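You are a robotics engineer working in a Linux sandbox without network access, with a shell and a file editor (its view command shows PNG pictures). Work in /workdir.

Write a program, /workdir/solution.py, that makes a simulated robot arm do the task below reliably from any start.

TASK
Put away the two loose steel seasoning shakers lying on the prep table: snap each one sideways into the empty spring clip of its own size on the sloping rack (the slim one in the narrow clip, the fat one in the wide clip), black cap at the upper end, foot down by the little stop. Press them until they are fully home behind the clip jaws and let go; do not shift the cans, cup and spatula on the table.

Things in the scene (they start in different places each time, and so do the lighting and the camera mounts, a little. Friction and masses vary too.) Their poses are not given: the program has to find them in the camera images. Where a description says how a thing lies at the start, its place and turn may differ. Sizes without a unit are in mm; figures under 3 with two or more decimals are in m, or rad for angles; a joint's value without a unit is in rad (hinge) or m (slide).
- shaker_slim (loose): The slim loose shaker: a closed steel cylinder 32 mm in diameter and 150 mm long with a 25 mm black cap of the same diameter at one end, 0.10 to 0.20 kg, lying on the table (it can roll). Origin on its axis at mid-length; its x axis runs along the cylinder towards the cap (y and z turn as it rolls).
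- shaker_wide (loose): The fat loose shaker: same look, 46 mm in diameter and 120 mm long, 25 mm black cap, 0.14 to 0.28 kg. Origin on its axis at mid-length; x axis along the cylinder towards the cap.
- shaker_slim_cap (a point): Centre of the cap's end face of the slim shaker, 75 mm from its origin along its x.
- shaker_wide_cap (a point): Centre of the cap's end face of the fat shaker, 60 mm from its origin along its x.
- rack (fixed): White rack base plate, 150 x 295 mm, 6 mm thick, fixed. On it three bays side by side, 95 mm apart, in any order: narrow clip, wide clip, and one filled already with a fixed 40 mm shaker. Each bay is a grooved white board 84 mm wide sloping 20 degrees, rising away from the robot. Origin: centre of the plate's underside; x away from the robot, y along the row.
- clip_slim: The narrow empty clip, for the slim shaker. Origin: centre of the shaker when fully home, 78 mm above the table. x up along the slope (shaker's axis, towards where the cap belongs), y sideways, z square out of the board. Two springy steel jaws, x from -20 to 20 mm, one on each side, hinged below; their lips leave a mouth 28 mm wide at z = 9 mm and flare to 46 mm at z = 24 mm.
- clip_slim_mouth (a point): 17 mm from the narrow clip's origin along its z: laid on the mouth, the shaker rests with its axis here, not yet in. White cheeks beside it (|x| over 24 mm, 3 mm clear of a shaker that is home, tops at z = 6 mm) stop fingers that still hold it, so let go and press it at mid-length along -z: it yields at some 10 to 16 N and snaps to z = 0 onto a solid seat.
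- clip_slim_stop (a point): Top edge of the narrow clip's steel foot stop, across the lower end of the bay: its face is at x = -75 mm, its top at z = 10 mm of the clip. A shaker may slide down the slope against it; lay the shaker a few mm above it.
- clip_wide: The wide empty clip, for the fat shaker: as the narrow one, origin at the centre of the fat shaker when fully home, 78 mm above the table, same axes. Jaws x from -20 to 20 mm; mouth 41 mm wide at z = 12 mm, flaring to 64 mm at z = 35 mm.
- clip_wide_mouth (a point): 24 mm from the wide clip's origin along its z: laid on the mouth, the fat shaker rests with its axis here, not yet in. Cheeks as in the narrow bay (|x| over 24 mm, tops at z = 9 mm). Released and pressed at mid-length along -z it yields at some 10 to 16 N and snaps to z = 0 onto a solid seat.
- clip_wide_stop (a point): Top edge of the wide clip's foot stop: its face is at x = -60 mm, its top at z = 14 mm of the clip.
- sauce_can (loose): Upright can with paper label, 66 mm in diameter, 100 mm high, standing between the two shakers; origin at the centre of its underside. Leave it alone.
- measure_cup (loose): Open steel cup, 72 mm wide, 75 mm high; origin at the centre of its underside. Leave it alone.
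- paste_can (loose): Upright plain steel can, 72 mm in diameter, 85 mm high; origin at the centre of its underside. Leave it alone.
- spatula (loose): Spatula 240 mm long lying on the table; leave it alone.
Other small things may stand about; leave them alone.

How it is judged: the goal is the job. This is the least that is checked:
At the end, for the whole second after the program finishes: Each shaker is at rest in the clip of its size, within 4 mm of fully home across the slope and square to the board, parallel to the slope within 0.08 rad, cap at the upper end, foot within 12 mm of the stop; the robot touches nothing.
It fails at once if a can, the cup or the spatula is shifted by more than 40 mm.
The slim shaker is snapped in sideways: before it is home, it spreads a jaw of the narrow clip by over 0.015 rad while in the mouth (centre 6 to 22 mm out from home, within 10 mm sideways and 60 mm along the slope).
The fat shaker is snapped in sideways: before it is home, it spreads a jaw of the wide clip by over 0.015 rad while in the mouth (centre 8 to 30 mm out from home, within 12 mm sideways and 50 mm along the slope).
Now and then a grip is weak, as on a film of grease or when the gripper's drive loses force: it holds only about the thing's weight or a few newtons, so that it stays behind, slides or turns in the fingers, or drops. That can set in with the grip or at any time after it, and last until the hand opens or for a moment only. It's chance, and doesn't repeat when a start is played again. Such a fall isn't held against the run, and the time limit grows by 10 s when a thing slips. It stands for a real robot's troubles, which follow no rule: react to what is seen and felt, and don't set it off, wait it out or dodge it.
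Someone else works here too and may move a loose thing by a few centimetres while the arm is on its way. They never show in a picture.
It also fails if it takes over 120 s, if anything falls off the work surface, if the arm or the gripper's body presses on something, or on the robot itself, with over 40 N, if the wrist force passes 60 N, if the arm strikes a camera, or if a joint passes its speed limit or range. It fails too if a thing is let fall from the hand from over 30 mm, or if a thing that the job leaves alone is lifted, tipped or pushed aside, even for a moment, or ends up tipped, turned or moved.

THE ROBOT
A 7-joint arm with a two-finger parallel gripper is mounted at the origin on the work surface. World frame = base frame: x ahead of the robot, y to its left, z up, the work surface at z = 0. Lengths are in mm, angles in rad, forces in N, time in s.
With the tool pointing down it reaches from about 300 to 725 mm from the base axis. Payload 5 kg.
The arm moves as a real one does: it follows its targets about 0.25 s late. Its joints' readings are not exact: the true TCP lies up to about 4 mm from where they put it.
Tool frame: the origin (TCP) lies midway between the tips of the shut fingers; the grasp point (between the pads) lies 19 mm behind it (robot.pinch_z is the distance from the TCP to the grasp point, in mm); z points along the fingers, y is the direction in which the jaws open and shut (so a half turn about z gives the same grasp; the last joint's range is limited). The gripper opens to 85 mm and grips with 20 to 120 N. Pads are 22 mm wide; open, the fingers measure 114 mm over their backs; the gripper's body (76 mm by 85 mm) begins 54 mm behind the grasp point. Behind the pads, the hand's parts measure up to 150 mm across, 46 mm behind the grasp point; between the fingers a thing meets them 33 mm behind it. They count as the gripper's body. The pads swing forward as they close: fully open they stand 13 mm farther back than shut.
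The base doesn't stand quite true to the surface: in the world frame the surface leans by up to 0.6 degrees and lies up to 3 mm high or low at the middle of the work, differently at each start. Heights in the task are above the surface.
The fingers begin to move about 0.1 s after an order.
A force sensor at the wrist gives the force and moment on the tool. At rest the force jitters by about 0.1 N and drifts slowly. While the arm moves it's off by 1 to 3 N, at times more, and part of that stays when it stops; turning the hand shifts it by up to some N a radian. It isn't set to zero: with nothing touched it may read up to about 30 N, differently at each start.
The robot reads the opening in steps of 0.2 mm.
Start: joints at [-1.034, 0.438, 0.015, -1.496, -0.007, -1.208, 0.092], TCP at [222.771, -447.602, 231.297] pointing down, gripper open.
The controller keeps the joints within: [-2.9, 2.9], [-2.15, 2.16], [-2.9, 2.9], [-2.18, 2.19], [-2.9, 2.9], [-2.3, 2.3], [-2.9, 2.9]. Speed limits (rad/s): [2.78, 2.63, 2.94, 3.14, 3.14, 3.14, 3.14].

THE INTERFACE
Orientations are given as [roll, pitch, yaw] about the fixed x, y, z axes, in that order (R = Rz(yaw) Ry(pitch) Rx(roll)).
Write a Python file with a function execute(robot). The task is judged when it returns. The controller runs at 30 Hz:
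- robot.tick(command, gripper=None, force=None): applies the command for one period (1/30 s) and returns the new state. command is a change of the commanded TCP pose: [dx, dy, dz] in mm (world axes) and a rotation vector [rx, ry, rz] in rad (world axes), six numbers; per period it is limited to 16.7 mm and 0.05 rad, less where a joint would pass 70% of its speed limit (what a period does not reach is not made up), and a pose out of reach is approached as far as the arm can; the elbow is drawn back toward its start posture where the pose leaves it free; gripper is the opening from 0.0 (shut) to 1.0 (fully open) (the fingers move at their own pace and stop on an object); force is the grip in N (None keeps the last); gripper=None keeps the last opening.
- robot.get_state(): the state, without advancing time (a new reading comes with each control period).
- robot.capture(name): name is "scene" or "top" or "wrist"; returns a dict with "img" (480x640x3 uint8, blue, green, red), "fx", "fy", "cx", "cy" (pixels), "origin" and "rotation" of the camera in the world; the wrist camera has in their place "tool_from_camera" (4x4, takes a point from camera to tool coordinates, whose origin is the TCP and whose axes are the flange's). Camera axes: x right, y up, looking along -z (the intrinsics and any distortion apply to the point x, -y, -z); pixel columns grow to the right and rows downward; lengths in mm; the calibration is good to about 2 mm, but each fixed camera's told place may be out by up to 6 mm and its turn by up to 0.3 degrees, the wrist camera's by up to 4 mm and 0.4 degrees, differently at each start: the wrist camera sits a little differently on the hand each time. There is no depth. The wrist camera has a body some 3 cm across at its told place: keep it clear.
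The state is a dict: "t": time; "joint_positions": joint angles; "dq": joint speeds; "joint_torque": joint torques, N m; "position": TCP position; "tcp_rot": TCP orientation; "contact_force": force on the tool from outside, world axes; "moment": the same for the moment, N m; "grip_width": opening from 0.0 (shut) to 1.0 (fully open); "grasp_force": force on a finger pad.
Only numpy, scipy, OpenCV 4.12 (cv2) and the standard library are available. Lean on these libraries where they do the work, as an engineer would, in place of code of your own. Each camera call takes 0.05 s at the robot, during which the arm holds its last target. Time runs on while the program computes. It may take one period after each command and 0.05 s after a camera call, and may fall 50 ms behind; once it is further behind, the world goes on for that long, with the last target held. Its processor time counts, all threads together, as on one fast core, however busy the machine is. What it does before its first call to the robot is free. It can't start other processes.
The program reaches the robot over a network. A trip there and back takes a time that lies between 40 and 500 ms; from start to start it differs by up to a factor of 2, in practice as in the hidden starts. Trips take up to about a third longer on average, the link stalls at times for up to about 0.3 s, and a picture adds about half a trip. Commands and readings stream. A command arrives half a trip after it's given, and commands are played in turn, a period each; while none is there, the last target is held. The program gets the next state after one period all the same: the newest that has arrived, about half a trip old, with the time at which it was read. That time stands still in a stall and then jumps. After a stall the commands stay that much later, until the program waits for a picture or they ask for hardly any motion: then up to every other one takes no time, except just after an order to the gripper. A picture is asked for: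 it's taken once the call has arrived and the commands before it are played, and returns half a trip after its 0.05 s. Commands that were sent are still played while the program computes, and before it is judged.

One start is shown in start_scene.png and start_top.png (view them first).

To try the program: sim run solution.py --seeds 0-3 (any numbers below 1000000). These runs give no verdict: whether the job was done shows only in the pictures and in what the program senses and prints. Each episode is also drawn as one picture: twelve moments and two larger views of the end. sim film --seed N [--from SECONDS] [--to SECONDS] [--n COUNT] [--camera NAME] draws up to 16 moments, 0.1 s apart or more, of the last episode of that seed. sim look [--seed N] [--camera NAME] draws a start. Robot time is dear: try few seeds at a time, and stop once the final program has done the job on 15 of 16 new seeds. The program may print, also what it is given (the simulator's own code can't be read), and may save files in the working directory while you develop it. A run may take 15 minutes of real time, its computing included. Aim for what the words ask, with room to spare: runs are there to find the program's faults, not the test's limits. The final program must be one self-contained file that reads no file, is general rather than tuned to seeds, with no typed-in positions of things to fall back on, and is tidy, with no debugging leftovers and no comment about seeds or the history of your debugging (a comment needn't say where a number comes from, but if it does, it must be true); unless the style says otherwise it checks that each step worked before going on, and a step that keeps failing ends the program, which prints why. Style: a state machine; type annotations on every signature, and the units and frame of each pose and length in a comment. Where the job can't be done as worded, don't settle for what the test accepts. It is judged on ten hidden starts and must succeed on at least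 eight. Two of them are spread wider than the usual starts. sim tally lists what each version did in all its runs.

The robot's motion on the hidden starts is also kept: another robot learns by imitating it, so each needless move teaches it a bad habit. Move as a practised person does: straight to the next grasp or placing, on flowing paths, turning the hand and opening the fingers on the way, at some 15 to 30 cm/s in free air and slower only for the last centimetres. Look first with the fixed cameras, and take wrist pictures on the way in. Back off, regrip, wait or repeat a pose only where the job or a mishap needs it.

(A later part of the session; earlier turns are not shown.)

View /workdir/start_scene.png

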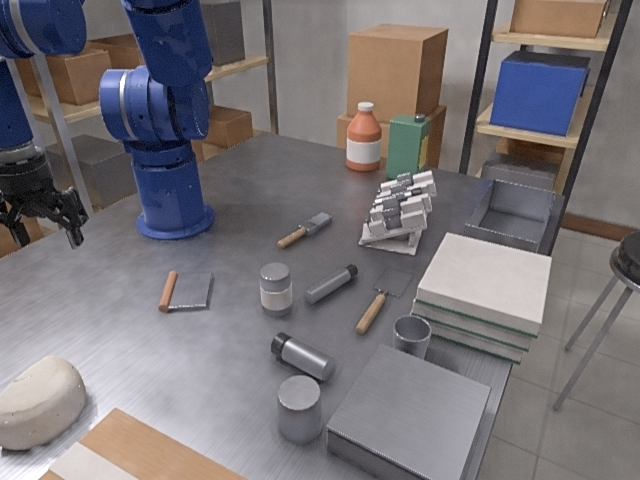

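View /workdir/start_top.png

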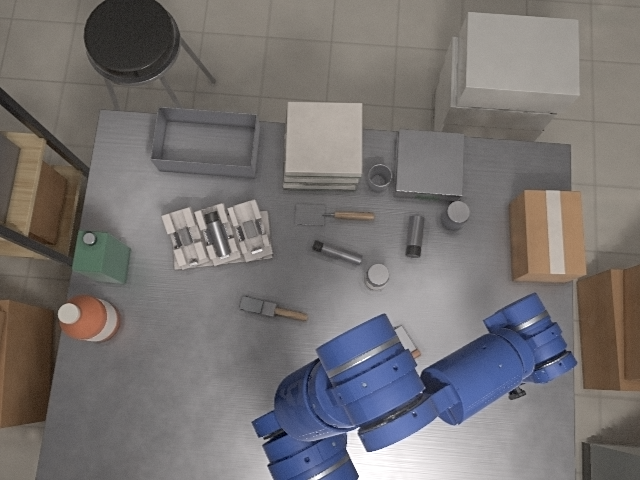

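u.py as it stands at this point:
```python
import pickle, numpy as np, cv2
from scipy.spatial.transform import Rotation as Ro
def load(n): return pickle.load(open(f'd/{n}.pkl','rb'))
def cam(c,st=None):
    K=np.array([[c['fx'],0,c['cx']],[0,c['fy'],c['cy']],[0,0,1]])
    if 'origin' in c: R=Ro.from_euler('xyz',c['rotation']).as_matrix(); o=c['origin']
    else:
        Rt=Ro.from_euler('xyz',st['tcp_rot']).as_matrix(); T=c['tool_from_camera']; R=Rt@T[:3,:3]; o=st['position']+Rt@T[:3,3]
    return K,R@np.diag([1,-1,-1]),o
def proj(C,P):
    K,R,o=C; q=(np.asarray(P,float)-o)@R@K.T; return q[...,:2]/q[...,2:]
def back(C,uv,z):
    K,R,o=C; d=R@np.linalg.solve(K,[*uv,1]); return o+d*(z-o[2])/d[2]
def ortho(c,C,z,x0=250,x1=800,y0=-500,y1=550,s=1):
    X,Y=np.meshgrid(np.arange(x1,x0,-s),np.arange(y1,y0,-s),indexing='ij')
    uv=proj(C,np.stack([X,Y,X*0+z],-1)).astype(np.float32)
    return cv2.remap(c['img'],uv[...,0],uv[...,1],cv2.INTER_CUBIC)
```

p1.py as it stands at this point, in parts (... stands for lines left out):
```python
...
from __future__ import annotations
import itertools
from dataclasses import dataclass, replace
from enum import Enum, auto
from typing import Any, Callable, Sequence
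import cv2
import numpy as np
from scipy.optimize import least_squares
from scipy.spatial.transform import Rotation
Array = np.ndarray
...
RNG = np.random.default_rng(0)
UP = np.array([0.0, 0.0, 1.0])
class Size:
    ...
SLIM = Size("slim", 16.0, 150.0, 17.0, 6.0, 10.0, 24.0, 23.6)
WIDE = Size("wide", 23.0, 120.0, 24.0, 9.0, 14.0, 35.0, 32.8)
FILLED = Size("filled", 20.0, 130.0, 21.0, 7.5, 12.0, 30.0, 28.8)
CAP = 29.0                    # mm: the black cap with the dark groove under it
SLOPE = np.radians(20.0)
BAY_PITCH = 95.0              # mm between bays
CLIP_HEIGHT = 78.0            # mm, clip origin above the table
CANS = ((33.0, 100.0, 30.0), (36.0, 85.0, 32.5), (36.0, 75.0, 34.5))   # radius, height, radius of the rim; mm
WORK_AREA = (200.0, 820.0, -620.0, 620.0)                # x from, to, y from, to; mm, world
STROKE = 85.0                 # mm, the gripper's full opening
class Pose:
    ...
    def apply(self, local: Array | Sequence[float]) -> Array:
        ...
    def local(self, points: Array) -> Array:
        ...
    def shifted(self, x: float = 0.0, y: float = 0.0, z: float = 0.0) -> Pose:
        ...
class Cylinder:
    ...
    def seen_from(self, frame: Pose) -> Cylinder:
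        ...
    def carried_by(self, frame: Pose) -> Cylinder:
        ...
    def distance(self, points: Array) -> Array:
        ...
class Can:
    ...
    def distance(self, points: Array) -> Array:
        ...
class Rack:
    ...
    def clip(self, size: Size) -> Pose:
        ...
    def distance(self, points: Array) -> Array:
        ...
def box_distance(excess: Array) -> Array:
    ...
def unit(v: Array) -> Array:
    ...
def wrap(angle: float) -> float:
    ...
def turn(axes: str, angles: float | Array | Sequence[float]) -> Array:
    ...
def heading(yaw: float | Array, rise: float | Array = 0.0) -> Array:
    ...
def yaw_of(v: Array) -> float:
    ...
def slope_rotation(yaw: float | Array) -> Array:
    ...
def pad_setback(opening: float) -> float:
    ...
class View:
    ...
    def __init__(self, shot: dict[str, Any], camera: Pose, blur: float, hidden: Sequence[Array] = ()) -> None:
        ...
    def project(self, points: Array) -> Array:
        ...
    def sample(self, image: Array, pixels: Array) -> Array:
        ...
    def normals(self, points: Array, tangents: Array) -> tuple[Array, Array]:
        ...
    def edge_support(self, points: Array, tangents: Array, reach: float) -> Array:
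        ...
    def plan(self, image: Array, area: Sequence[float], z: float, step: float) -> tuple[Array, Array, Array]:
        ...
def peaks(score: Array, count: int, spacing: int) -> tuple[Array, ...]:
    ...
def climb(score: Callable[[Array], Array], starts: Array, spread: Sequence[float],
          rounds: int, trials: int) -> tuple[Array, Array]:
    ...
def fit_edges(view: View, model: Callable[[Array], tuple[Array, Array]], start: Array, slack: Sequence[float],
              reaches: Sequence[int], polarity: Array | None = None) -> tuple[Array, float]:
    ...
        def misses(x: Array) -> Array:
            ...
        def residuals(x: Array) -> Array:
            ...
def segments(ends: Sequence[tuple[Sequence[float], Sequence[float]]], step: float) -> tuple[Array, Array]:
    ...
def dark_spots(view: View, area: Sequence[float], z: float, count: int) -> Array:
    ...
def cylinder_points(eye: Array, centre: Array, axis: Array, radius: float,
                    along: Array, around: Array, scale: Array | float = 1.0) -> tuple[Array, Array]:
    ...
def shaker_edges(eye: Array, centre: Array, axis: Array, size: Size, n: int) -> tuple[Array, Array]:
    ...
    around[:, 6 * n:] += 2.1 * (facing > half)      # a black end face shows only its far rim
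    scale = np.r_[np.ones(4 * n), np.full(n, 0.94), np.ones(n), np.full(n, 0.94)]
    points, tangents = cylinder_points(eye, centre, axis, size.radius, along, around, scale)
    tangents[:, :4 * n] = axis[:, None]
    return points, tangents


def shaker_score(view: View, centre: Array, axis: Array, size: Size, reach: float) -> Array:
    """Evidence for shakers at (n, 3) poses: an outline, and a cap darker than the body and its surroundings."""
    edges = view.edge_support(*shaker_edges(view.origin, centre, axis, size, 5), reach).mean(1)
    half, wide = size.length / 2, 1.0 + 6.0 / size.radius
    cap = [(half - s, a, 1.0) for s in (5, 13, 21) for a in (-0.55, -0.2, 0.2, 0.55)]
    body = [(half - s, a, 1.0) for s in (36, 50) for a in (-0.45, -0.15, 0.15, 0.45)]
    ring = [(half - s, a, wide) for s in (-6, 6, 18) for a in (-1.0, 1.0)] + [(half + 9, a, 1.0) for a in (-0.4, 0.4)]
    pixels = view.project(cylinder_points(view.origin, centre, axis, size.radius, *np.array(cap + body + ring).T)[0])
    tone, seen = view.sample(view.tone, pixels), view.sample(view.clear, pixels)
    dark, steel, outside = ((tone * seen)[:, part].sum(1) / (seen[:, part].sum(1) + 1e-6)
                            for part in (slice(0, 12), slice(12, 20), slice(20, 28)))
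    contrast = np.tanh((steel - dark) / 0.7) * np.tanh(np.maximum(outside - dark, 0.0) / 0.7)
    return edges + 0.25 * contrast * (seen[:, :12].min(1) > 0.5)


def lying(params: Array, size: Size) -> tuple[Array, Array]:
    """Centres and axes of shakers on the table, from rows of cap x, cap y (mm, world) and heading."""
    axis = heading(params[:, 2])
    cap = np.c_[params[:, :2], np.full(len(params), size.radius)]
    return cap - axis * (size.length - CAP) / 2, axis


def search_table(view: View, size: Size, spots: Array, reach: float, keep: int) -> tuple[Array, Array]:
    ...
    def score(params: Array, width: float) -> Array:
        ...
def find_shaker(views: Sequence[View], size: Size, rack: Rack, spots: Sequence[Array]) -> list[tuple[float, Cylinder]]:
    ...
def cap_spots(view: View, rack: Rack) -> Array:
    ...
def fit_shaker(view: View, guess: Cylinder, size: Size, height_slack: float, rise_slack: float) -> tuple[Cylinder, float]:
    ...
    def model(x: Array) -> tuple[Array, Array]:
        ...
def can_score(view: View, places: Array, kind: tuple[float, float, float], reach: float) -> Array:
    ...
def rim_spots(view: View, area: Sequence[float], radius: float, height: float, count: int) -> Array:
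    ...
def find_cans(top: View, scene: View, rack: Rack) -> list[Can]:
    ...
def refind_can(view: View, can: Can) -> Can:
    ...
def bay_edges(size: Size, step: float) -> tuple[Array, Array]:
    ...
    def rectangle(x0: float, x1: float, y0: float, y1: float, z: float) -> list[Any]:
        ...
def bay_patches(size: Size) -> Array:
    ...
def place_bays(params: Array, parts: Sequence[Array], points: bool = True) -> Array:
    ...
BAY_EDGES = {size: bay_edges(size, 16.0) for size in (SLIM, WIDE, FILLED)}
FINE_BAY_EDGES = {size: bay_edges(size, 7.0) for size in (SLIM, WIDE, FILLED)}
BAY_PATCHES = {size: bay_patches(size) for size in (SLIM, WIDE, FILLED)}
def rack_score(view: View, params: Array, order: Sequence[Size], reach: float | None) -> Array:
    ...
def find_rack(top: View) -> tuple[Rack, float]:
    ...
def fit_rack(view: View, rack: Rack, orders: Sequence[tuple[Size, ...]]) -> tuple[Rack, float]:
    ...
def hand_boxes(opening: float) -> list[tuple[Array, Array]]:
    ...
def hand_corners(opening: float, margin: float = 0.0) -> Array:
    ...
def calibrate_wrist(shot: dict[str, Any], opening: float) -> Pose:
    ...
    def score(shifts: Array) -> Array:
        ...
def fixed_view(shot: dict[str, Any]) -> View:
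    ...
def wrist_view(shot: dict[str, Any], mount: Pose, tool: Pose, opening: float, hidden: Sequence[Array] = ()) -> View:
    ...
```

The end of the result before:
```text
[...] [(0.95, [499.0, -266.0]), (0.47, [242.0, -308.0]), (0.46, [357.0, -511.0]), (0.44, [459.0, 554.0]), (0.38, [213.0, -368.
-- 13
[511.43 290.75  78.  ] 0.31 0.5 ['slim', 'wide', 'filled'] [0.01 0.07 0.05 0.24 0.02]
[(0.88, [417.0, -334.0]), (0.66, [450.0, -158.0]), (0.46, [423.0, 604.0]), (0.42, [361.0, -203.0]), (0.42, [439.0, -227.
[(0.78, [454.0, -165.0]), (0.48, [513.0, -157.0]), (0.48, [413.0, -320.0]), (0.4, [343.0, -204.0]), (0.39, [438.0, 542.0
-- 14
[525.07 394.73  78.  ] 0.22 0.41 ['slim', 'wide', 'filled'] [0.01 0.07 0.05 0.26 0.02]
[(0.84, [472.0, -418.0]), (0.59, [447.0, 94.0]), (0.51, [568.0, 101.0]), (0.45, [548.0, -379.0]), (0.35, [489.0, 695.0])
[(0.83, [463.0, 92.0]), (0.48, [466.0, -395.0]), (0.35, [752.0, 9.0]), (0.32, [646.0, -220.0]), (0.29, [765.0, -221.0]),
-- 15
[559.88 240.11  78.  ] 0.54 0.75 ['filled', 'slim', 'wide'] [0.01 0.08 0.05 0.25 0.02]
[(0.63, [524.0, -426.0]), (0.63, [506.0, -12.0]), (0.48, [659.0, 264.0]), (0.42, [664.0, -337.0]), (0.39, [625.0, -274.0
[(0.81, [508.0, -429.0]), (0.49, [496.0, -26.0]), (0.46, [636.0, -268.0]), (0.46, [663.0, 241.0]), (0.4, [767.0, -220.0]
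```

```bash
cd /workdir; python3 - <<'E'
s=open('p1.py').read()
def rep(a,b):
    global s
    assert a in s,a
    s=s.replace(a,b)
a=s.index('def shaker_score'); b=s.index('def lying')
s=s[:a]+'''def shaker_score(view: View, centre: Array, axis: Array, size: Size, reach: float) -> Array:
    """Evidence for shakers at (n, 3) poses: an outline, a shaded body, a cap darker than all around it."""
    edges = view.edge_support(*shaker_edges(view.origin, centre, axis, size, 5), reach).mean(1)
    half, wide = size.length / 2, 1.0 + 6.0 / size.radius
    cap = [(half - s, a, 1.0) for s in (5, 13, 21) for a in (-0.55, -0.2, 0.2, 0.55)]
    body = [(half - s, a, 1.0) for s in (36, 50, size.length - 25) for a in (-0.6, -0.3, 0.0, 0.3, 0.6)]
    ring = [(half - s, a, wide) for s in (-6, 6, 18) for a in (-1.0, 1.0)] + [(half + 9, a, 1.0) for a in (-0.4, 0.4)]
    pixels = view.project(cylinder_points(view.origin, centre, axis, size.radius, *np.array(cap + body + ring).T)[0])
    tone, seen = view.sample(view.tone, pixels), view.sample(view.clear, pixels)
    dark, steel, outside = ((tone * seen)[:, part].sum(1) / (seen[:, part].sum(1) + 1e-6)
                            for part in (slice(0, 12), slice(12, 22), slice(27, 35)))
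    contrast = np.tanh((steel - dark) / 0.7) * np.tanh(np.maximum(outside - dark, 0.0) / 0.7)
    shading = np.tanh(np.ptp(tone[:, 12:27].reshape(-1, 3, 5), axis=2).min(1) / 0.2)
    return edges + (0.17 + 0.1 * shading) * contrast * (seen[:, :12].min(1) > 0.5)


'''+s[b:]
open('p1.py','w').write(s)
E
cat > p2.py <<'E'


# ---------------------------------------------------------------------------- motion

PERIOD = 1.0 / 30.0           # s
CRUISE = 280.0                # mm/s in free air
TURN_RATE = 1.35              # rad/s
GRIP_FORCE = 70.0             # N
HAND_DOWN = np.diag([1.0, -1.0, -1.0])


class Failure(Exception):
    """The job cannot go on."""


def hand_pose(p: Array, x_axis: Array, roll: float = 0.0) -> Pose:
    """A tool pose at p (mm, world) with the given x axis, pointing down but for a roll about that axis."""
    return Pose(p, turn("ZYX", [yaw_of(x_axis), -np.arcsin(x_axis[2]), roll]) @ HAND_DOWN)


def coordinates(pose: Pose) -> Array:
    """x, y, z (mm, world), yaw, pitch and roll of a tool pose, with the yaw that the last joint can take."""
    yaw, pitch, roll = Rotation.from_matrix(pose.rot @ HAND_DOWN).as_euler("ZYX")
    middle = yaw_of(pose.p) + 0.1
    return np.r_[pose.p, middle + wrap(yaw - middle), pitch, roll]


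def pose_at(c: Array) -> Pose:
    return Pose(c[:3], turn("ZYX", c[3:]) @ HAND_DOWN)


class Arm:
    """Streams smooth paths to the robot and keeps track of the commanded pose."""

    def __init__(self, robot: Any) -> None:
        self.robot = robot
        self.state = robot.get_state()
        self.target = coordinates(self.pose)      # commanded; see `coordinates`
        self.order = STROKE                       # commanded opening, mm
        self.velocity = np.zeros(3)               # measured, mm/s, world

    @property
    def pose(self) -> Pose:
        return Pose(np.asarray(self.state["position"]), turn("xyz", self.state["tcp_rot"]))

    @property
    def goal(self) -> Pose:
        return pose_at(self.target)

    @property
    def opening(self) -> float:
        return self.state["grip_width"] * STROKE

    @property
    def force(self) -> Array:
        return np.asarray(self.state["contact_force"])

    def tick(self, target: Array | None = None, opening: float | None = None) -> None:
        """One period towards new coordinates and a new opening (mm); None keeps the last."""
        target = self.target if target is None else target
        spin = Rotation.from_matrix(pose_at(target).rot @ self.goal.rot.T).as_rotvec()
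        gripper = None if opening in (None, self.order) else opening / STROKE
        before = self.state
        self.state = self.robot.tick(np.r_[target[:3] - self.target[:3], spin], gripper=gripper, force=GRIP_FORCE)
        self.target, self.order = target, self.order if opening is None else opening
        if self.state["t"] > before["t"]:
            self.velocity = (self.pose.p - before["position"]) / (self.state["t"] - before["t"])

    def move(self, legs: Sequence[tuple[Pose, float]], opening: float | None = None, from_leg: int = 0,
             stop: Callable[[], bool] | None = None, blend: float = 0.45) -> bool:
        """Flow through poses, each leg at its speed (mm/s), rounding corners over `blend` seconds.

        The fingers are sent to `opening` as leg `from_leg` begins. Returns False if `stop` ended the move.
        """
        knots = np.array([self.target] + [coordinates(pose) for pose, _ in legs])
        for i in range(1, len(knots)):
            if np.linalg.norm(knots[i, :2] - knots[i - 1, :2]) < 150 and abs(wrap(knots[i, 3] - knots[i - 1, 3])) < 0.3:
                knots[i, 3] = knots[i - 1, 3] + wrap(knots[i, 3] - knots[i - 1, 3])
        steps = np.diff(knots, axis=0)
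        spans = np.max([np.linalg.norm(steps[:, :3], axis=1) / [speed for _, speed in legs],
                        np.linalg.norm(steps[:, 3:] * [1, 2, 2], axis=1) / TURN_RATE], 0)
        times = np.r_[0.0, np.cumsum(spans + 1e-3)]
        window = np.hanning(round(blend / PERIOD) + 2)[1:-1]
        clock = np.arange(1, np.ceil(times[-1] / PERIOD) + len(window)) * PERIOD
        delayed = clock[:, None] - np.arange(len(window)) * PERIOD
        path = np.stack([np.interp(delayed, times, column) @ window / window.sum() for column in knots.T], 1)
        for now, target in zip(clock, path):
            self.tick(target, opening if now - blend / 2 * (from_leg > 0) >= times[from_leg] else None)
            if stop is not None and stop():
                return False
        return True

    def wait(self, done: Callable[[], bool], limit: float) -> bool:
        """Hold still until `done` or for `limit` seconds."""
        for _ in range(round(limit / PERIOD)):
            if done():
                return True
            self.tick()
        return done()

    def arrive(self, within: float) -> None:
        """Wait until the TCP is within some mm of its target; if it stops short, adopt where it is."""
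        def error() -> Array:
            offset = coordinates(self.pose) - self.target
            return np.r_[offset[:3], wrap(offset[3]), offset[4:]]

        start, still = self.state["t"], 0
        while np.linalg.norm(error() * [1, 1, 1, 150, 150, 150]) > within:
            seen = self.state["t"]
            self.tick()
            if self.state["t"] > seen:
                still = still + 1 if np.abs(self.state["dq"]).max() < 0.012 else 0
            if (still >= 4 and self.state["t"] > start + 0.7) or self.state["t"] > start + 3.0:
                print("resync", error().round(3))
                self.target = self.target + error()
                return

    def shoot(self, camera: str) -> dict[str, Any]:
        shot = self.robot.capture(camera)
        self.state = self.robot.get_state()
        return shot


# ---------------------------------------------------------------------------- planning

BITE = 6.0                    # mm that the finger tips reach past a shaker's axis
FOOT_GAP = 4.0                # mm between the foot and the stop when a shaker is laid down
LOOK_HEIGHT = 125.0           # mm, world z of the TCP for a look at the table
AIM_HEIGHT = 65.0             # mm above the mouth for the look at the rack


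@dataclass(frozen=True)
class Grasp:
    pose: Pose                # tool pose, world
    opening: float            # mm, on the way in
    clearance: float          # mm from the nearest other thing


def hand_points(opening: float) -> Array:
    """Points on the hand and on the wrist camera, mm, tool frame."""
    mix = np.array(list(itertools.product((0.0, 0.5, 1.0), repeat=3)))
    boxes = hand_boxes(opening) + [(np.array([50.0, 5.0, -165.0]), np.array([94.0, 47.0, -122.0]))]
    return np.vstack([low + mix * (high - low) for low, high in boxes])


def clearance(points: Array, obstacles: Sequence[Any]) -> float:
    return float(min(obstacle.distance(points).min() for obstacle in obstacles))


def plan_grasp(shaker: Cylinder, obstacles: Sequence[Any]) -> Grasp:
    """A grasp off centre, so that the fingers will miss the clip's jaws, and clear of everything else."""
    reaches = np.arange(38.0, shaker.length / 2 - 10.0, 6.0)
    options = list(itertools.product(np.r_[-reaches, reaches], (0.0, -0.12, 0.12, -0.24, 0.24, -0.36, 0.36), (24.0, 14.0)))
    options.sort(key=lambda o: abs(o[0]) + 3.0 * (o[0] > 0) + 70.0 * abs(o[1]) - 0.7 * o[2])
    floor = shaker.centre[2] - shaker.radius
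    best = None
    for along, roll, slack in options:
        opening = 2 * shaker.radius + slack
        pose = hand_pose(shaker.centre + along * shaker.axis, shaker.axis, roll)
        pose = pose.shifted(z=BITE + pad_setback(2 * shaker.radius))
        points = hand_points(opening)
        if floor < 15.0 and pose.apply(points)[:, 2].min() < floor + 3.5:
            continue
        room = clearance(np.vstack([pose.shifted(z=-back).apply(points) for back in (0.0, 25.0, 60.0)]), obstacles)
        if best is None or room > best.clearance + 1.0:
            best = Grasp(pose, opening, room)
        if room > 18.0:
            break
    return best


def lift_for(start: Pose, goal: Pose, load: Array, obstacles: Sequence[Any], least: float) -> Pose:
    """How far to draw back from start before the load (mm, tool frame) can go straight to the goal."""
    for lift in np.arange(least, 165.0, 20.0):
        via = start.shifted(z=-lift)
        way = np.linspace(coordinates(via), coordinates(goal), 16)[:-2]
        if clearance(np.vstack([pose_at(c).apply(load) for c in way]), obstacles) > 25.0:
            break
    return via


def surface_points(shaker: Cylinder) -> Array:
    """Points along the four sides of the box round a shaker, in its own parent frame (mm)."""
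    frame = hand_pose(shaker.centre, shaker.axis)
    sides = (-shaker.radius, shaker.radius)
    return frame.apply(list(itertools.product(np.linspace(-0.5, 0.5, 7) * shaker.length, sides, sides)))


# ---------------------------------------------------------------------------- the job

class State(Enum):
    SURVEY = auto()
    APPROACH = auto()
    GRASP = auto()
    LIFT = auto()
    CARRY = auto()
    LAY = auto()
    PRESS = auto()
    INSPECT = auto()
    DONE = auto()


class Job:
    """The state machine: each state's method does one step, checks it and names the next state."""

    def __init__(self, robot: Any) -> None:
        self.arm = Arm(robot)
        self.mount: Pose                          # wrist camera, tool frame
        self.rack: Rack
        self.cans: list[Can] = []
        self.shakers: dict[Size, Cylinder] = {}   # as last seen, world
        self.todo: list[Size] = []
        self.held: Cylinder                       # the shaker in the hand, tool frame
        self.grasp: Grasp

    def run(self) -> None:
        state = State.SURVEY
        while state is not State.DONE:
            print(f"{self.arm.state['t']:5.1f} s  {state.name}")
            state = getattr(self, "do_" + state.name.lower())()

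    @property
    def size(self) -> Size:
        return self.todo[0]

    def obstacles(self) -> list[Any]:
        """Everything known but the shaker being worked on."""
        return [self.rack, *self.cans, *(shaker for size, shaker in self.shakers.items() if size not in self.todo[:1])]

    def look(self) -> View:
        self.arm.arrive(5.0)
        self.shot = self.arm.shoot("wrist")
        return wrist_view(self.shot, self.mount, self.arm.pose, self.arm.opening)

    def dropped(self) -> bool:
        return self.arm.opening < 2 * self.size.radius - 8.0

    def do_survey(self) -> State:
        views = [fixed_view(self.arm.shoot(name)) for name in ("top", "scene")]
        self.mount = calibrate_wrist(self.arm.shoot("wrist"), self.arm.opening)
        self.rack, score = find_rack(views[0])
        self.cans = find_cans(*views, self.rack)
        spots = [cap_spots(view, self.rack) for view in views]
        pairs = itertools.product(*(find_shaker(views, size, self.rack, spots) for size in (SLIM, WIDE)))
        apart = [(a[0] + b[0], a[1], b[1]) for a, b in pairs
                 if a[1].distance(b[1].centre + np.linspace(-55, 55, 9)[:, None] * b[1].axis).min() > 10.0]
        _, self.shakers[SLIM], self.shakers[WIDE] = max(apart, key=lambda item: item[0])
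        self.todo = sorted(self.shakers, key=lambda size: np.linalg.norm(self.shakers[size].centre - self.arm.pose.p))
        return State.APPROACH

    def do_approach(self) -> State:
        size, shaker, arm = self.size, self.shakers[self.size], self.arm
        opening = 2 * size.radius + 24.0
        above = hand_pose(np.r_[(shaker.centre - 20.0 * shaker.axis)[:2], LOOK_HEIGHT], shaker.axis)
        legs = [(above, CRUISE)]
        if self.rack.distance(arm.goal.p) < 40:
            legs.insert(0, (lift_for(arm.goal, above, hand_points(opening), self.obstacles(), 45.0), 180.0))
        arm.move(legs, opening, len(legs) - 1, blend=0.6)
        view = self.look()
        x, y = shaker.centre[:2]
        spots = dark_spots(view, (x - 170, x + 170, y - 170, y + 170), 1.6 * size.radius, 4)
        rows, scores = search_table(view, size, spots, 2.0, 3)
        centre, axis = lying(rows[:1], size)
        seen, share = fit_shaker(view, Cylinder(centre[0], axis[0], size.radius, size.length), size, 3.0, 0.003)
        print("seen", size.name, scores.round(2), round(share, 2), seen.centre.round(1), (seen.centre - shaker.centre).round(1), wrap(yaw_of(seen.axis) - yaw_of(shaker.axis)), arm.state["joint_positions"].round(2))
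        self.shakers[size] = replace(seen, centre=np.r_[seen.centre[:2], size.radius])
        self.cans = [refind_can(view, can) if can.distance(seen.centre) < 140 else can for can in self.cans]
        return State.GRASP

    def do_grasp(self) -> State:
        size, arm = self.size, self.arm
        self.grasp = grasp = plan_grasp(self.shakers[size], self.obstacles())
        self.held = self.shakers[size].seen_from(grasp.pose)
        print("grasp", self.held.centre.round(1), coordinates(grasp.pose).round(2), grasp.opening, grasp.clearance)
        arm.move([(grasp.pose.shifted(z=-70.0), 220.0), (grasp.pose.shifted(z=-18.0), 160.0), (grasp.pose, 60.0)], grasp.opening)
        arm.arrive(6.0)
        arm.tick(opening=0.0)
        arm.wait(lambda: arm.state["grasp_force"] > 15.0 or self.dropped(), 2.0)
        print("gripped", arm.opening, arm.state["grasp_force"])
        return State.LIFT

    def laying_pose(self) -> Pose:
        """The tool pose that puts the held shaker on the mouth of its clip."""
        clip = self.rack.clip(self.size)
        mouth = clip.apply([FOOT_GAP, 0.0, self.size.mouth])
        rot = clip.rot @ HAND_DOWN @ turn("y", np.arcsin(self.held.axis[2]))
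        return Pose(mouth - rot @ self.held.centre, rot)

    def do_lift(self) -> State:
        arm = self.arm
        load = np.vstack([hand_points(arm.opening), surface_points(self.held)])
        aim = self.laying_pose().shifted(z=-AIM_HEIGHT)
        via = lift_for(arm.goal, aim, load, self.obstacles(), 50.0)
        if not arm.move([(via, 200.0), (aim, CRUISE)], stop=self.dropped, blend=0.6):
            arm.wait(lambda: False, 1.5); arm.shoot("wrist"); arm.shoot("top"); arm.shoot("scene")
            raise Failure("dropped")
        return State.CARRY

    def do_carry(self) -> State:
        size, arm = self.size, self.arm
        view = self.look()
        guess = self.held.carried_by(arm.pose)
        seen, share = fit_shaker(view, guess, size, 5.0, 0.1)
        mine = seen.seen_from(arm.pose)
        print("held", round(share, 2), mine.centre.round(1), self.held.centre.round(1), mine.axis.round(3))
        view = wrist_view(self.shot, self.mount, arm.pose, arm.opening, [surface_points(seen)])
        rack, share = fit_rack(view, self.rack, [self.rack.order])
        print("rack", round(share, 2), rack.centre.round(1), (rack.centre - self.rack.centre).round(1), rack.bay_yaw - self.rack.bay_yaw)
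        self.rack = rack
        return State.LAY

    def do_lay(self) -> State:
        size, arm = self.size, self.arm
        lay = self.laying_pose()
        arm.move([(lay.shifted(z=-30.0), 150.0), (lay.shifted(z=-10.0), 80.0), (lay, 30.0)])
        arm.arrive(1.5)
        opening = 2 * size.radius + 14.0
        arm.tick(opening=opening)
        arm.wait(lambda: arm.opening > 2 * size.radius + 3.0, 1.5)
        return State.PRESS

    def do_press(self) -> State:
        size, arm = self.size, self.arm
        clip = self.rack.clip(size)

        def tip(x: float, height: float) -> Pose:
            """The tool with its shut tips on top of a shaker whose axis is at x and height (mm, clip frame)."""
            return Pose(clip.apply([x, 0.0, height + size.radius]), clip.rot @ HAND_DOWN)

        arm.move([(tip(clip.local(arm.goal.p)[0], size.mouth + 12.0), 120.0), (tip(1.0, size.mouth + 12.0), 90.0)], 0.0, 1, blend=0.3)
        arm.wait(lambda: arm.opening < 12, 1.5)
        base = arm.force
        trace = []
        def watch() -> bool:
            trace.append((clip.local(arm.goal.p)[2] - size.radius, clip.local(arm.pose.p)[2] - size.radius, (arm.force - base) @ clip.rot[:, 2]))
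            return trace[-1][1] < 4 and trace[-1][2] > 18
        arm.move([(tip(1.0, size.mouth + 3.0), 60.0), (tip(1.0, 4.0), 25.0), (tip(1.0, -3.0), 6.0)], stop=watch, blend=0.25)
        arm.wait(watch, 0.6)
        print(" ".join(f"{a:.1f}/{b:.1f}/{c:.1f}" for a, b, c in trace[::2]))
        self.shakers[size] = Cylinder(clip.p, clip.rot[:, 0], size.radius, size.length)
        self.todo.pop(0)
        return State.APPROACH if self.todo else State.INSPECT

    def do_inspect(self) -> State:
        self.arm.move([(self.arm.goal.shifted(z=-100), 200.0)], 70.0)
        self.look()
        return State.DONE


def execute(robot: Any) -> None:
    try:
        Job(robot).run()
    except Failure as failure:
        print(f"Stopped: {failure}")
E
cat > tail.py <<'E'


_execute = execute
def execute(robot):
    import pickle, zlib, traceback
    class Spy:
        def __init__(s): s.log=[]; s.pics=[]; s.pinch_z=robot.pinch_z
        def tick(s,c,gripper=None,force=None):
            st=robot.tick(c,gripper=gripper,force=force); s.log.append((np.array(c),gripper,st)); return st
        def get_state(s): return robot.get_state()
        def capture(s,n):
            c=robot.capture(n); s.pics.append((c,robot.get_state())); return c
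    spy=Spy()
    try: _execute(spy)
    except Exception: print(traceback.format_exc())
    import os
    name='r%04d'%(zlib.crc32(spy.pics[0][0]['img'].tobytes()+os.urandom(2))%10000)
    pickle.dump((spy.pics,spy.log),open(f'd/{name}.pkl','wb')); print('log',name)
E
cat p1.py p2.py tail.py > dev.py; sim run dev.py --seeds 0-1
```

```text
seed 0: stopped at 5.92 s: the force at the wrist passed 60 N (5.92 s, 0.52 s of it while the program computed)
  peaks (forces smoothed over 0.04 s; joint_speed as a share of its limit): {'wrist_N': 60.38, 'joint_speed': 0.42}
  printed:
      0.0 s  SURVEY
    wrist [ 0.9 -2.1  3.8] 0.9324324324324325
    [0.88, 0.74, 0.36]
    can 0.86 [ 470.79264566 -166.06536524] (33.0, 100.0, 30.0)
    can 0.8 [ 638.96616877 -410.77697234] (36.0, 85.0, 32.5)
    can 0.73 [ 681.554548   -239.96842521] (33.0, 100.0, 30.0)
      1.0 s  APPROACH
    seen wide [0.39 0.39 0.24] 0.76 [ 392.9 -400.8   19.5] [ 2.8 -3.2 -3.5] 0.01888871329440711 [-0.65  0.67 -0.05 -1.45  0.03 -1.02  1.18]
      3.7 s  GRASP
    grasp [38.  -0.  -8.5] [ 404.01 -364.44   14.52   -1.87    0.      0.  ] 70.0 134.57280636269735
    gripped 44.781264637002344 35.16064167022705
      5.8 s  LIFT
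seed 1: stopped at 16.63 s: the force at the wrist passed 60 N (16.63 s, 0.65 s of it while the program computed)
  peaks (forces smoothed over 0.04 s; joint_speed as a share of its limit): {'wrist_N': 60.19, 'joint_speed': 0.28}
  printed:
      0.0 s  SURVEY
    wrist [0.2 1.7 2.7] 0.918918918918919
    [0.81, 0.69, 0.56]
    can 0.8 [ 590.7827131  -137.22692523] (33.0, 100.0, 30.0)
    can 0.8 [ 669.13726817 -417.64060717] (36.0, 85.0, 32.5)
    can 0.52 [ 652.57690921 -233.38912969] (36.0, 75.0, 34.5)
      1.1 s  APPROACH
    seen slim [0.27 0.26 0.26] 0.42 [ 558.5 -367.7   13.5] [ 5.6 -4.8 -2.5] -0.05526203759095916 [-0.56  0.85  0.13 -1.07 -0.11 -1.22  1.03]
    recan [ 669.13726817 -417.64060717] [-1.14243681 -6.42628867] 0.06
    recan [ 652.57690921 -233.38912969] [-29.09913096 -41.45577758] 0.01
      4.2 s  GRASP
    grasp [38.  -0.  -6.7] [ 556.42 -329.79    9.25   -1.52    0.      0.  ] 56.0 43.148784716693356
    gripped 30.560187353629978 29.41990613937378
      6.4 s  LIFT
      9.6 s  CARRY
    held 0.62 [39.5  0.3 -4.4] [38.  -0.  -6.7] [ 1.     0.005 -0.023]
    [np.float64(0.59)]
    rack 0.86 [591.1 248.5  74.8] [  6.7 -12.9  -3.2] 0.016310059772069452
     10.5 s  LAY
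     13.0 s  PRESS
    28.9/30.4/0.7 28.1/32.5/0.6 25.7/32.5/1.1 22.4/31.3/0.6 19.5/30.2/0.4 17.5/29.4/0.4 15.9/28.9/0.1 14.2/28.8/0.4 12.5/28.2/0.4 10.9/26.4/0.6 9.2/23.9/0.5 7.5/22.0/0.4 5.9/18.9/0.4 4.6/17.2/0.9 3.7/15.5/9.4 3.3/14.1/8.5 2.9/12.9/7.4 2.5/11.0/4.7 2.1/9.0/1.7 1.7/7.4/0.1 1.3/6.1/0.5 0.9/5.3/0.7 0.5/4.2/0.3 0.1/4.2/0.3 -0.3/3.5/0.3 -0.7/3.0/0.3 -1.1/2.6/0.3 -1.5/2.1/0.4 -1.9/1.8/0.3 -2.3/1.5/0.5 -2.7/1.0/6.1 -2.9/0.9/13.9 -3.0/0.8/17.1 -3.0/0.8/19.2
     16.2 s  APPROACH
seed 0 drawn, picture: /workdir/pics/film_19_0.png
seed 1 drawn, picture: /workdir/pics/film_19_1.png
2 run
```

```bash
cd /workdir; ls d | grep ^r; sim film --seed 0 --from 4.6 --to 5.9 --n 6
```

View /workdir/pics/film_19_1.png

View /workdir/pics/film_19_0.png

```text
picture: /workdir/pics/part_0_0.png
```

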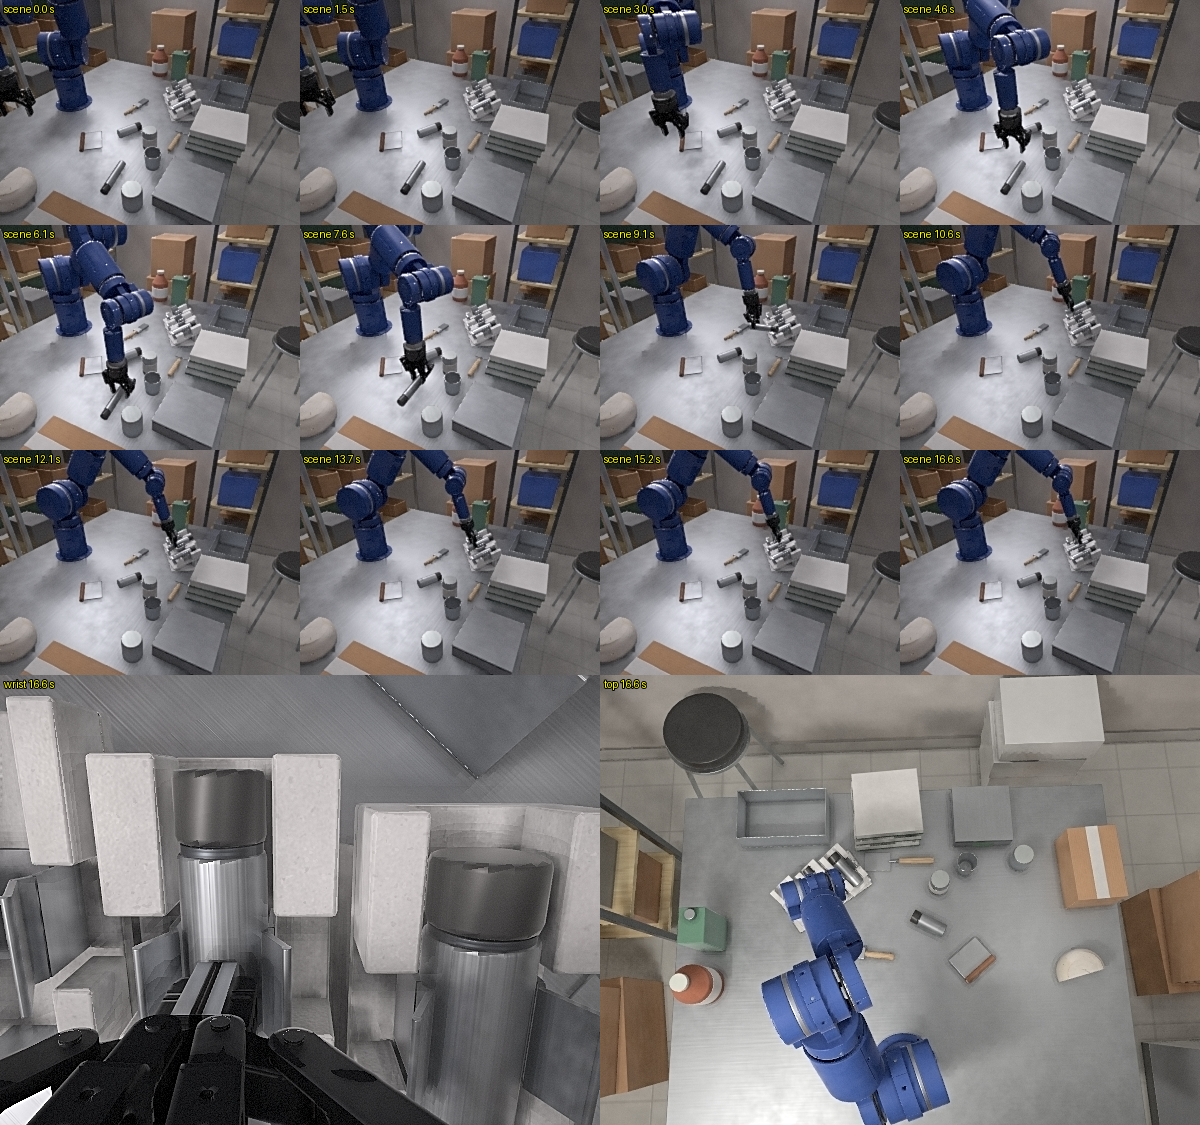

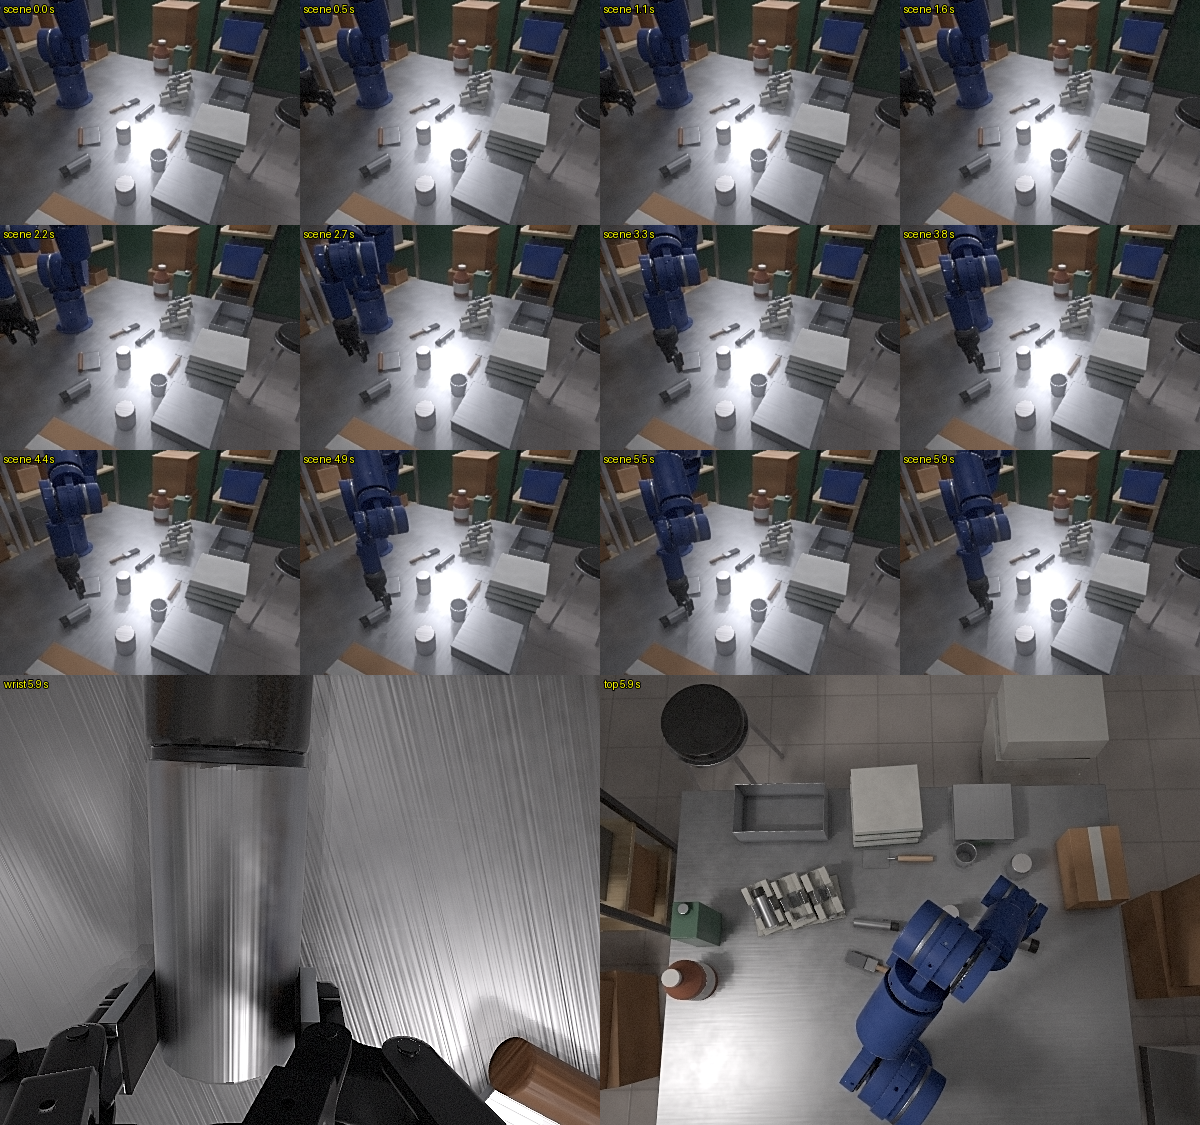

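```bash
cd /workdir; cat > tail.py <<'E'


_execute = execute
def execute(robot):
    import pickle, traceback, os
    name='r%04d'%(int.from_bytes(os.urandom(3))%10000); print('log',name)
    f=open(f'd/{name}.pkl','wb',buffering=0)
    class Spy:
        pinch_z=robot.pinch_z
        def tick(s,c,gripper=None,force=None):
            st=robot.tick(c,gripper=gripper,force=force); f.write(pickle.dumps(('t',np.array(c),gripper,st))); return st
        def get_state(s): return robot.get_state()
        def capture(s,n):
            c=robot.capture(n); f.write(pickle.dumps(('p',n,c,robot.get_state()))); return c
    try: _execute(Spy())
    except Exception: print(traceback.format_exc())
E
cat >> u.py <<'E'
def run(n):
    f=open(f'd/{n}.pkl','rb'); T=[];P=[]
    while 1:
        try: r=pickle.load(f)
        except Exception: return T,P
        (T if r[0]=='t' else P).append(r[1:])
E
cat > tr.py <<'E'
from u import *; import sys
np.set_printoptions(precision=1,suppress=True,floatmode='fixed')
T,P=run(sys.argv[1]); a,b=map(float,sys.argv[2:4]); k=int(sys.argv[4]) if len(sys.argv)>4 else 1
c=P[2][2]['position'].copy(); f0=None
for i,(d,g,s) in enumerate(T):
    c=c+d[:3]
    if a<=s['t']<=b and (i%k==0 or g is not None):
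        if f0 is None: f0=s['contact_force'];m0=s['moment']
        R=Ro.from_euler('xyz',s['tcp_rot']).as_matrix()
        print(f"{s['t']:.2f}",c,s['position'],'F',(s['contact_force']-f0),'M',(s['moment']-m0)@R*100,f"w {s['grip_width']*85:.1f} g {s['grasp_force']:.0f}",'' if g is None else g)
E
sed -i 's/^GRIP_FORCE = 70.0/GRIP_FORCE = 40.0/; s/(tip(1.0, -3.0), 6.0)/(tip(1.0, 1.0), 10.0)/' p2.py
cat p1.py p2.py tail.py > dev.py; sim run dev.py --seeds 0-0 | tee o.txt; python3 tr.py $(grep -o 'r[0-9]\{4\}' o.txt|head -1) 4.6 7.2
```

```text
seed 0: stopped at 6.26 s: the force at the wrist passed 60 N (6.26 s, 0.5 s of it while the program computed)
  peaks (forces smoothed over 0.04 s; joint_speed as a share of its limit): {'wrist_N': 60.14, 'joint_speed': 0.42}
  printed:
    log r0885
      0.0 s  SURVEY
    wrist [ 0.9 -2.1  3.8] 0.9324324324324325
    [0.88, 0.74, 0.36]
    can 0.86 [ 470.79264566 -166.06536524] (33.0, 100.0, 30.0)
    can 0.8 [ 638.96616877 -410.77697234] (36.0, 85.0, 32.5)
    can 0.73 [ 681.554548   -239.96842521] (33.0, 100.0, 30.0)
      1.0 s  APPROACH
    seen wide [0.39 0.39 0.24] 0.75 [ 393.1 -400.7   19.4] [ 3.1 -3.2 -3.6] 0.018571852447568205 [-0.65  0.67 -0.05 -1.45  0.03 -1.02  1.18]
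      3.7 s  GRASP
    grasp [38.  -0.  -8.5] [ 404.22 -364.37   14.52   -1.87    0.      0.  ] 70.0 134.37709325763805
    gripped 44.932552693208436 35.12924373149872
      5.8 s  LIFT
seed 0 drawn, picture: /workdir/pics/film_20_0.png
1 run
4.62 [ 404.2 -364.4   25.4] [ 400.6 -370.9   87.7] F [0.0 0.0 0.0] M [0.0 0.0 0.0] w 70.0 g 0 
4.66 [ 404.2 -364.4   23.3] [ 401.1 -369.8   82.3] F [-0.1  0.0 -0.1] M [-0.0 -1.2  0.4] w 70.0 g 0 
4.69 [ 404.2 -364.4   21.4] [ 401.6 -368.9   76.9] F [-0.7 -0.2  0.2] M [ 0.7  0.1 -0.3] w 70.0 g 0 
4.73 [ 404.2 -364.4   19.7] [ 401.9 -368.1   70.3] F [-0.0  0.1  0.3] M [ 0.5 -0.8  1.1] w 70.0 g 0 
4.76 [ 404.2 -364.4   18.2] [ 402.1 -367.7   66.5] F [-0.5  0.0  0.0] M [1.1 0.0 0.6] w 70.0 g 0 
4.79 [ 404.2 -364.4   17.0] [ 402.2 -367.3   61.4] F [-0.6  0.2 -0.3] M [-0.3 -0.3  1.2] w 70.0 g 0 
4.83 [ 404.2 -364.4   16.1] [ 402.3 -367.0   56.6] F [-0.4  0.2 -0.6] M [1.0 1.0 0.6] w 70.0 g 0 
4.86 [ 404.2 -364.4   15.4] [ 402.3 -366.7   51.9] F [-0.2 -0.1 -0.4] M [-0.4 -0.2  0.7] w 70.0 g 0 
4.89 [ 404.2 -364.4   15.0] [ 402.3 -366.4   47.5] F [-0.3  0.2 -0.1] M [-0.6 -0.6  0.1] w 70.0 g 0 
4.92 [ 404.2 -364.4   14.7] [ 402.4 -366.1   43.5] F [-0.4  0.4 -0.0] M [-0.5 -0.2 -0.5] w 70.0 g 0 
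4.96 [ 404.2 -364.4   14.6] [ 402.5 -365.9   39.7] F [-0.4  0.3 -0.1] M [-0.6 -0.2  0.5] w 70.0 g 0 
4.97 [ 404.2 -364.4   14.5] [ 402.6 -365.9   38.0] F [-0.4 -0.0 -0.4] M [0.1 0.4 0.8] w 70.0 g 0 
4.99 [ 404.2 -364.4   14.5] [ 402.7 -365.8   36.3] F [ 0.0  0.2 -0.1] M [0.4 0.1 0.2] w 70.0 g 0 
5.03 [ 404.2 -364.4   14.5] [ 402.9 -365.6   32.6] F [-0.3  0.1 -0.4] M [1.4 0.2 1.0] w 70.0 g 0 
5.09 [ 404.2 -364.4   14.5] [ 403.3 -365.4   28.1] F [-0.6  0.3 -0.6] M [0.5 1.0 0.0] w 70.0 g 0 
5.12 [ 404.2 -364.4   14.5] [ 403.4 -365.3   26.5] F [-0.8  0.3 -0.3] M [-0.1 -0.6  0.6] w 70.0 g 0 
5.15 [ 404.2 -364.4   14.5] [ 403.6 -365.2   24.6] F [-1.1  0.1 -0.6] M [0.3 0.6 0.3] w 70.0 g 0 
5.19 [ 404.2 -364.4   14.5] [ 403.8 -365.0   22.5] F [-0.7 -0.2 -0.3] M [-0.1  0.7  0.7] w 70.0 g 0 
5.22 [ 404.2 -364.4   14.5] [ 404.0 -364.9   21.1] F [-0.2  0.0 -0.1] M [-0.1  1.5  0.1] w 70.0 g 0 
5.25 [ 404.2 -364.4   14.5] [ 404.1 -364.8   20.2] F [-0.6 -0.3 -0.1] M [ 0.6 -0.2 -0.2] w 70.0 g 0 
5.28 [ 404.2 -364.4   14.5] [ 404.3 -364.7   19.2] F [-0.3  0.1 -0.3] M [ 1.1  0.9 -0.8] w 70.0 g 0 0.0
5.33 [ 404.2 -364.4   14.5] [ 404.5 -364.6   18.1] F [-0.5  0.3 -0.2] M [-0.1  0.3 -0.2] w 70.0 g 0 
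5.37 [ 404.2 -364.4   14.5] [ 404.6 -364.5   17.5] F [-0.4  0.3 -0.0] M [-0.1  0.2  0.8] w 70.0 g 0 
5.40 [ 404.2 -364.4   14.5] [ 404.8 -364.4   17.1] F [-0.6  0.5 -0.3] M [ 1.3  0.1 -0.2] w 70.0 g 0 
5.42 [ 404.2 -364.4   14.5] [ 404.9 -364.3   16.8] F [-0.5  0.3 -0.1] M [-1.0 -0.1  0.6] w 70.0 g 0 
5.45 [ 404.2 -364.4   14.5] [ 405.0 -364.3   16.6] F [-0.6  0.3  0.1] M [0.6 0.2 1.2] w 70.0 g 0 
5.50 [ 404.2 -364.4   14.5] [ 405.2 -364.1   16.3] F [-0.7  0.2 -0.1] M [0.4 1.0 0.1] w 70.0 g 0 
5.53 [ 404.2 -364.4   14.5] [ 405.3 -364.1   16.2] F [-0.5  0.1  0.0] M [-0.0  0.8  0.2] w 70.0 g 0 
5.56 [ 404.2 -364.4   14.5] [ 405.4 -364.0   16.0] F [-0.4  0.3  0.1] M [0.7 0.7 0.5] w 70.0 g 0 
5.59 [ 404.2 -364.4   14.5] [ 405.5 -363.8   15.9] F [-0.8  0.3 -0.0] M [-0.0  1.0  1.0] w 70.0 g 0 
5.61 [ 404.2 -364.4   14.5] [ 405.6 -363.8   15.9] F [-0.4  0.3 -0.1] M [0.7 1.5 0.4] w 68.5 g 0 
5.64 [ 404.2 -364.4   14.5] [ 405.6 -363.7   15.8] F [-0.6  0.3 -0.2] M [-0.7  0.8  0.4] w 64.3 g 0 
5.70 [ 404.2 -364.4   14.5] [ 405.8 -363.5   15.6] F [-0.6  0.3 -0.1] M [-0.1  0.5  0.5] w 55.8 g 0 
5.73 [ 404.2 -364.4   14.5] [ 405.8 -363.3   15.5] F [-0.7  0.5  0.2] M [-2.4 -1.0  0.2] w 50.8 g 0 
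5.74 [ 404.2 -364.4   14.5] [ 405.8 -363.3   15.5] F [ 0.3 -0.2  0.2] M [3.4 1.6 1.6] w 49.6 g 0 
5.78 [ 404.2 -364.4   14.5] [ 405.8 -363.3   15.5] F [-2.6  5.5 39.9] M [-64.8 -88.0   6.3] w 44.9 g 35 
5.83 [ 404.2 -364.4   14.5] [ 405.8 -363.4   15.6] F [ 0.4  9.1 37.3] M [ -33.7 -164.1    2.6] w 44.8 g 37 
5.86 [ 404.2 -364.4   14.6] [ 405.9 -363.4   15.5] F [-0.9  9.0 41.2] M [ -59.7 -154.5    0.0] w 44.8 g 37 
5.88 [ 404.2 -364.4   14.9] [ 405.9 -363.4   15.5] F [-1.7  8.7 43.1] M [ -74.3 -147.7   -0.6] w 44.8 g 38 
5.91 [ 404.2 -364.4   15.4] [ 405.9 -363.5   15.5] F [-1.2 12.3 45.3] M [ -82.8 -209.5    0.1] w 44.8 g 38 
5.95 [ 404.2 -364.4   16.3] [ 405.9 -363.6   15.5] F [-0.5 10.3 45.7] M [ -61.8 -181.2    6.2] w 44.8 g 38 
5.99 [ 404.2 -364.4   17.7] [ 405.9 -363.6   15.5] F [-2.1 11.8 48.6] M [ -99.5 -195.3    6.4] w 44.8 g 38 
6.03 [ 404.2 -364.4   19.7] [ 406.0 -363.6   15.4] F [-3.0 12.9 51.1] M [-126.2 -212.7    6.5] w 44.8 g 38 
6.06 [ 404.2 -364.4   22.3] [ 406.0 -363.6   15.4] F [-3.0 12.2 52.1] M [-115.9 -196.2   10.3] w 44.8 g 39 
6.09 [ 404.2 -364.4   25.6] [ 406.0 -363.8   15.4] F [-0.2 10.3 50.3] M [ -53.7 -181.8   10.2] w 44.8 g 39 
6.11 [ 404.2 -364.4   29.6] [ 406.0 -363.8   15.4] F [-0.2 10.6 51.1] M [ -53.9 -188.1   10.0] w 44.8 g 39
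```

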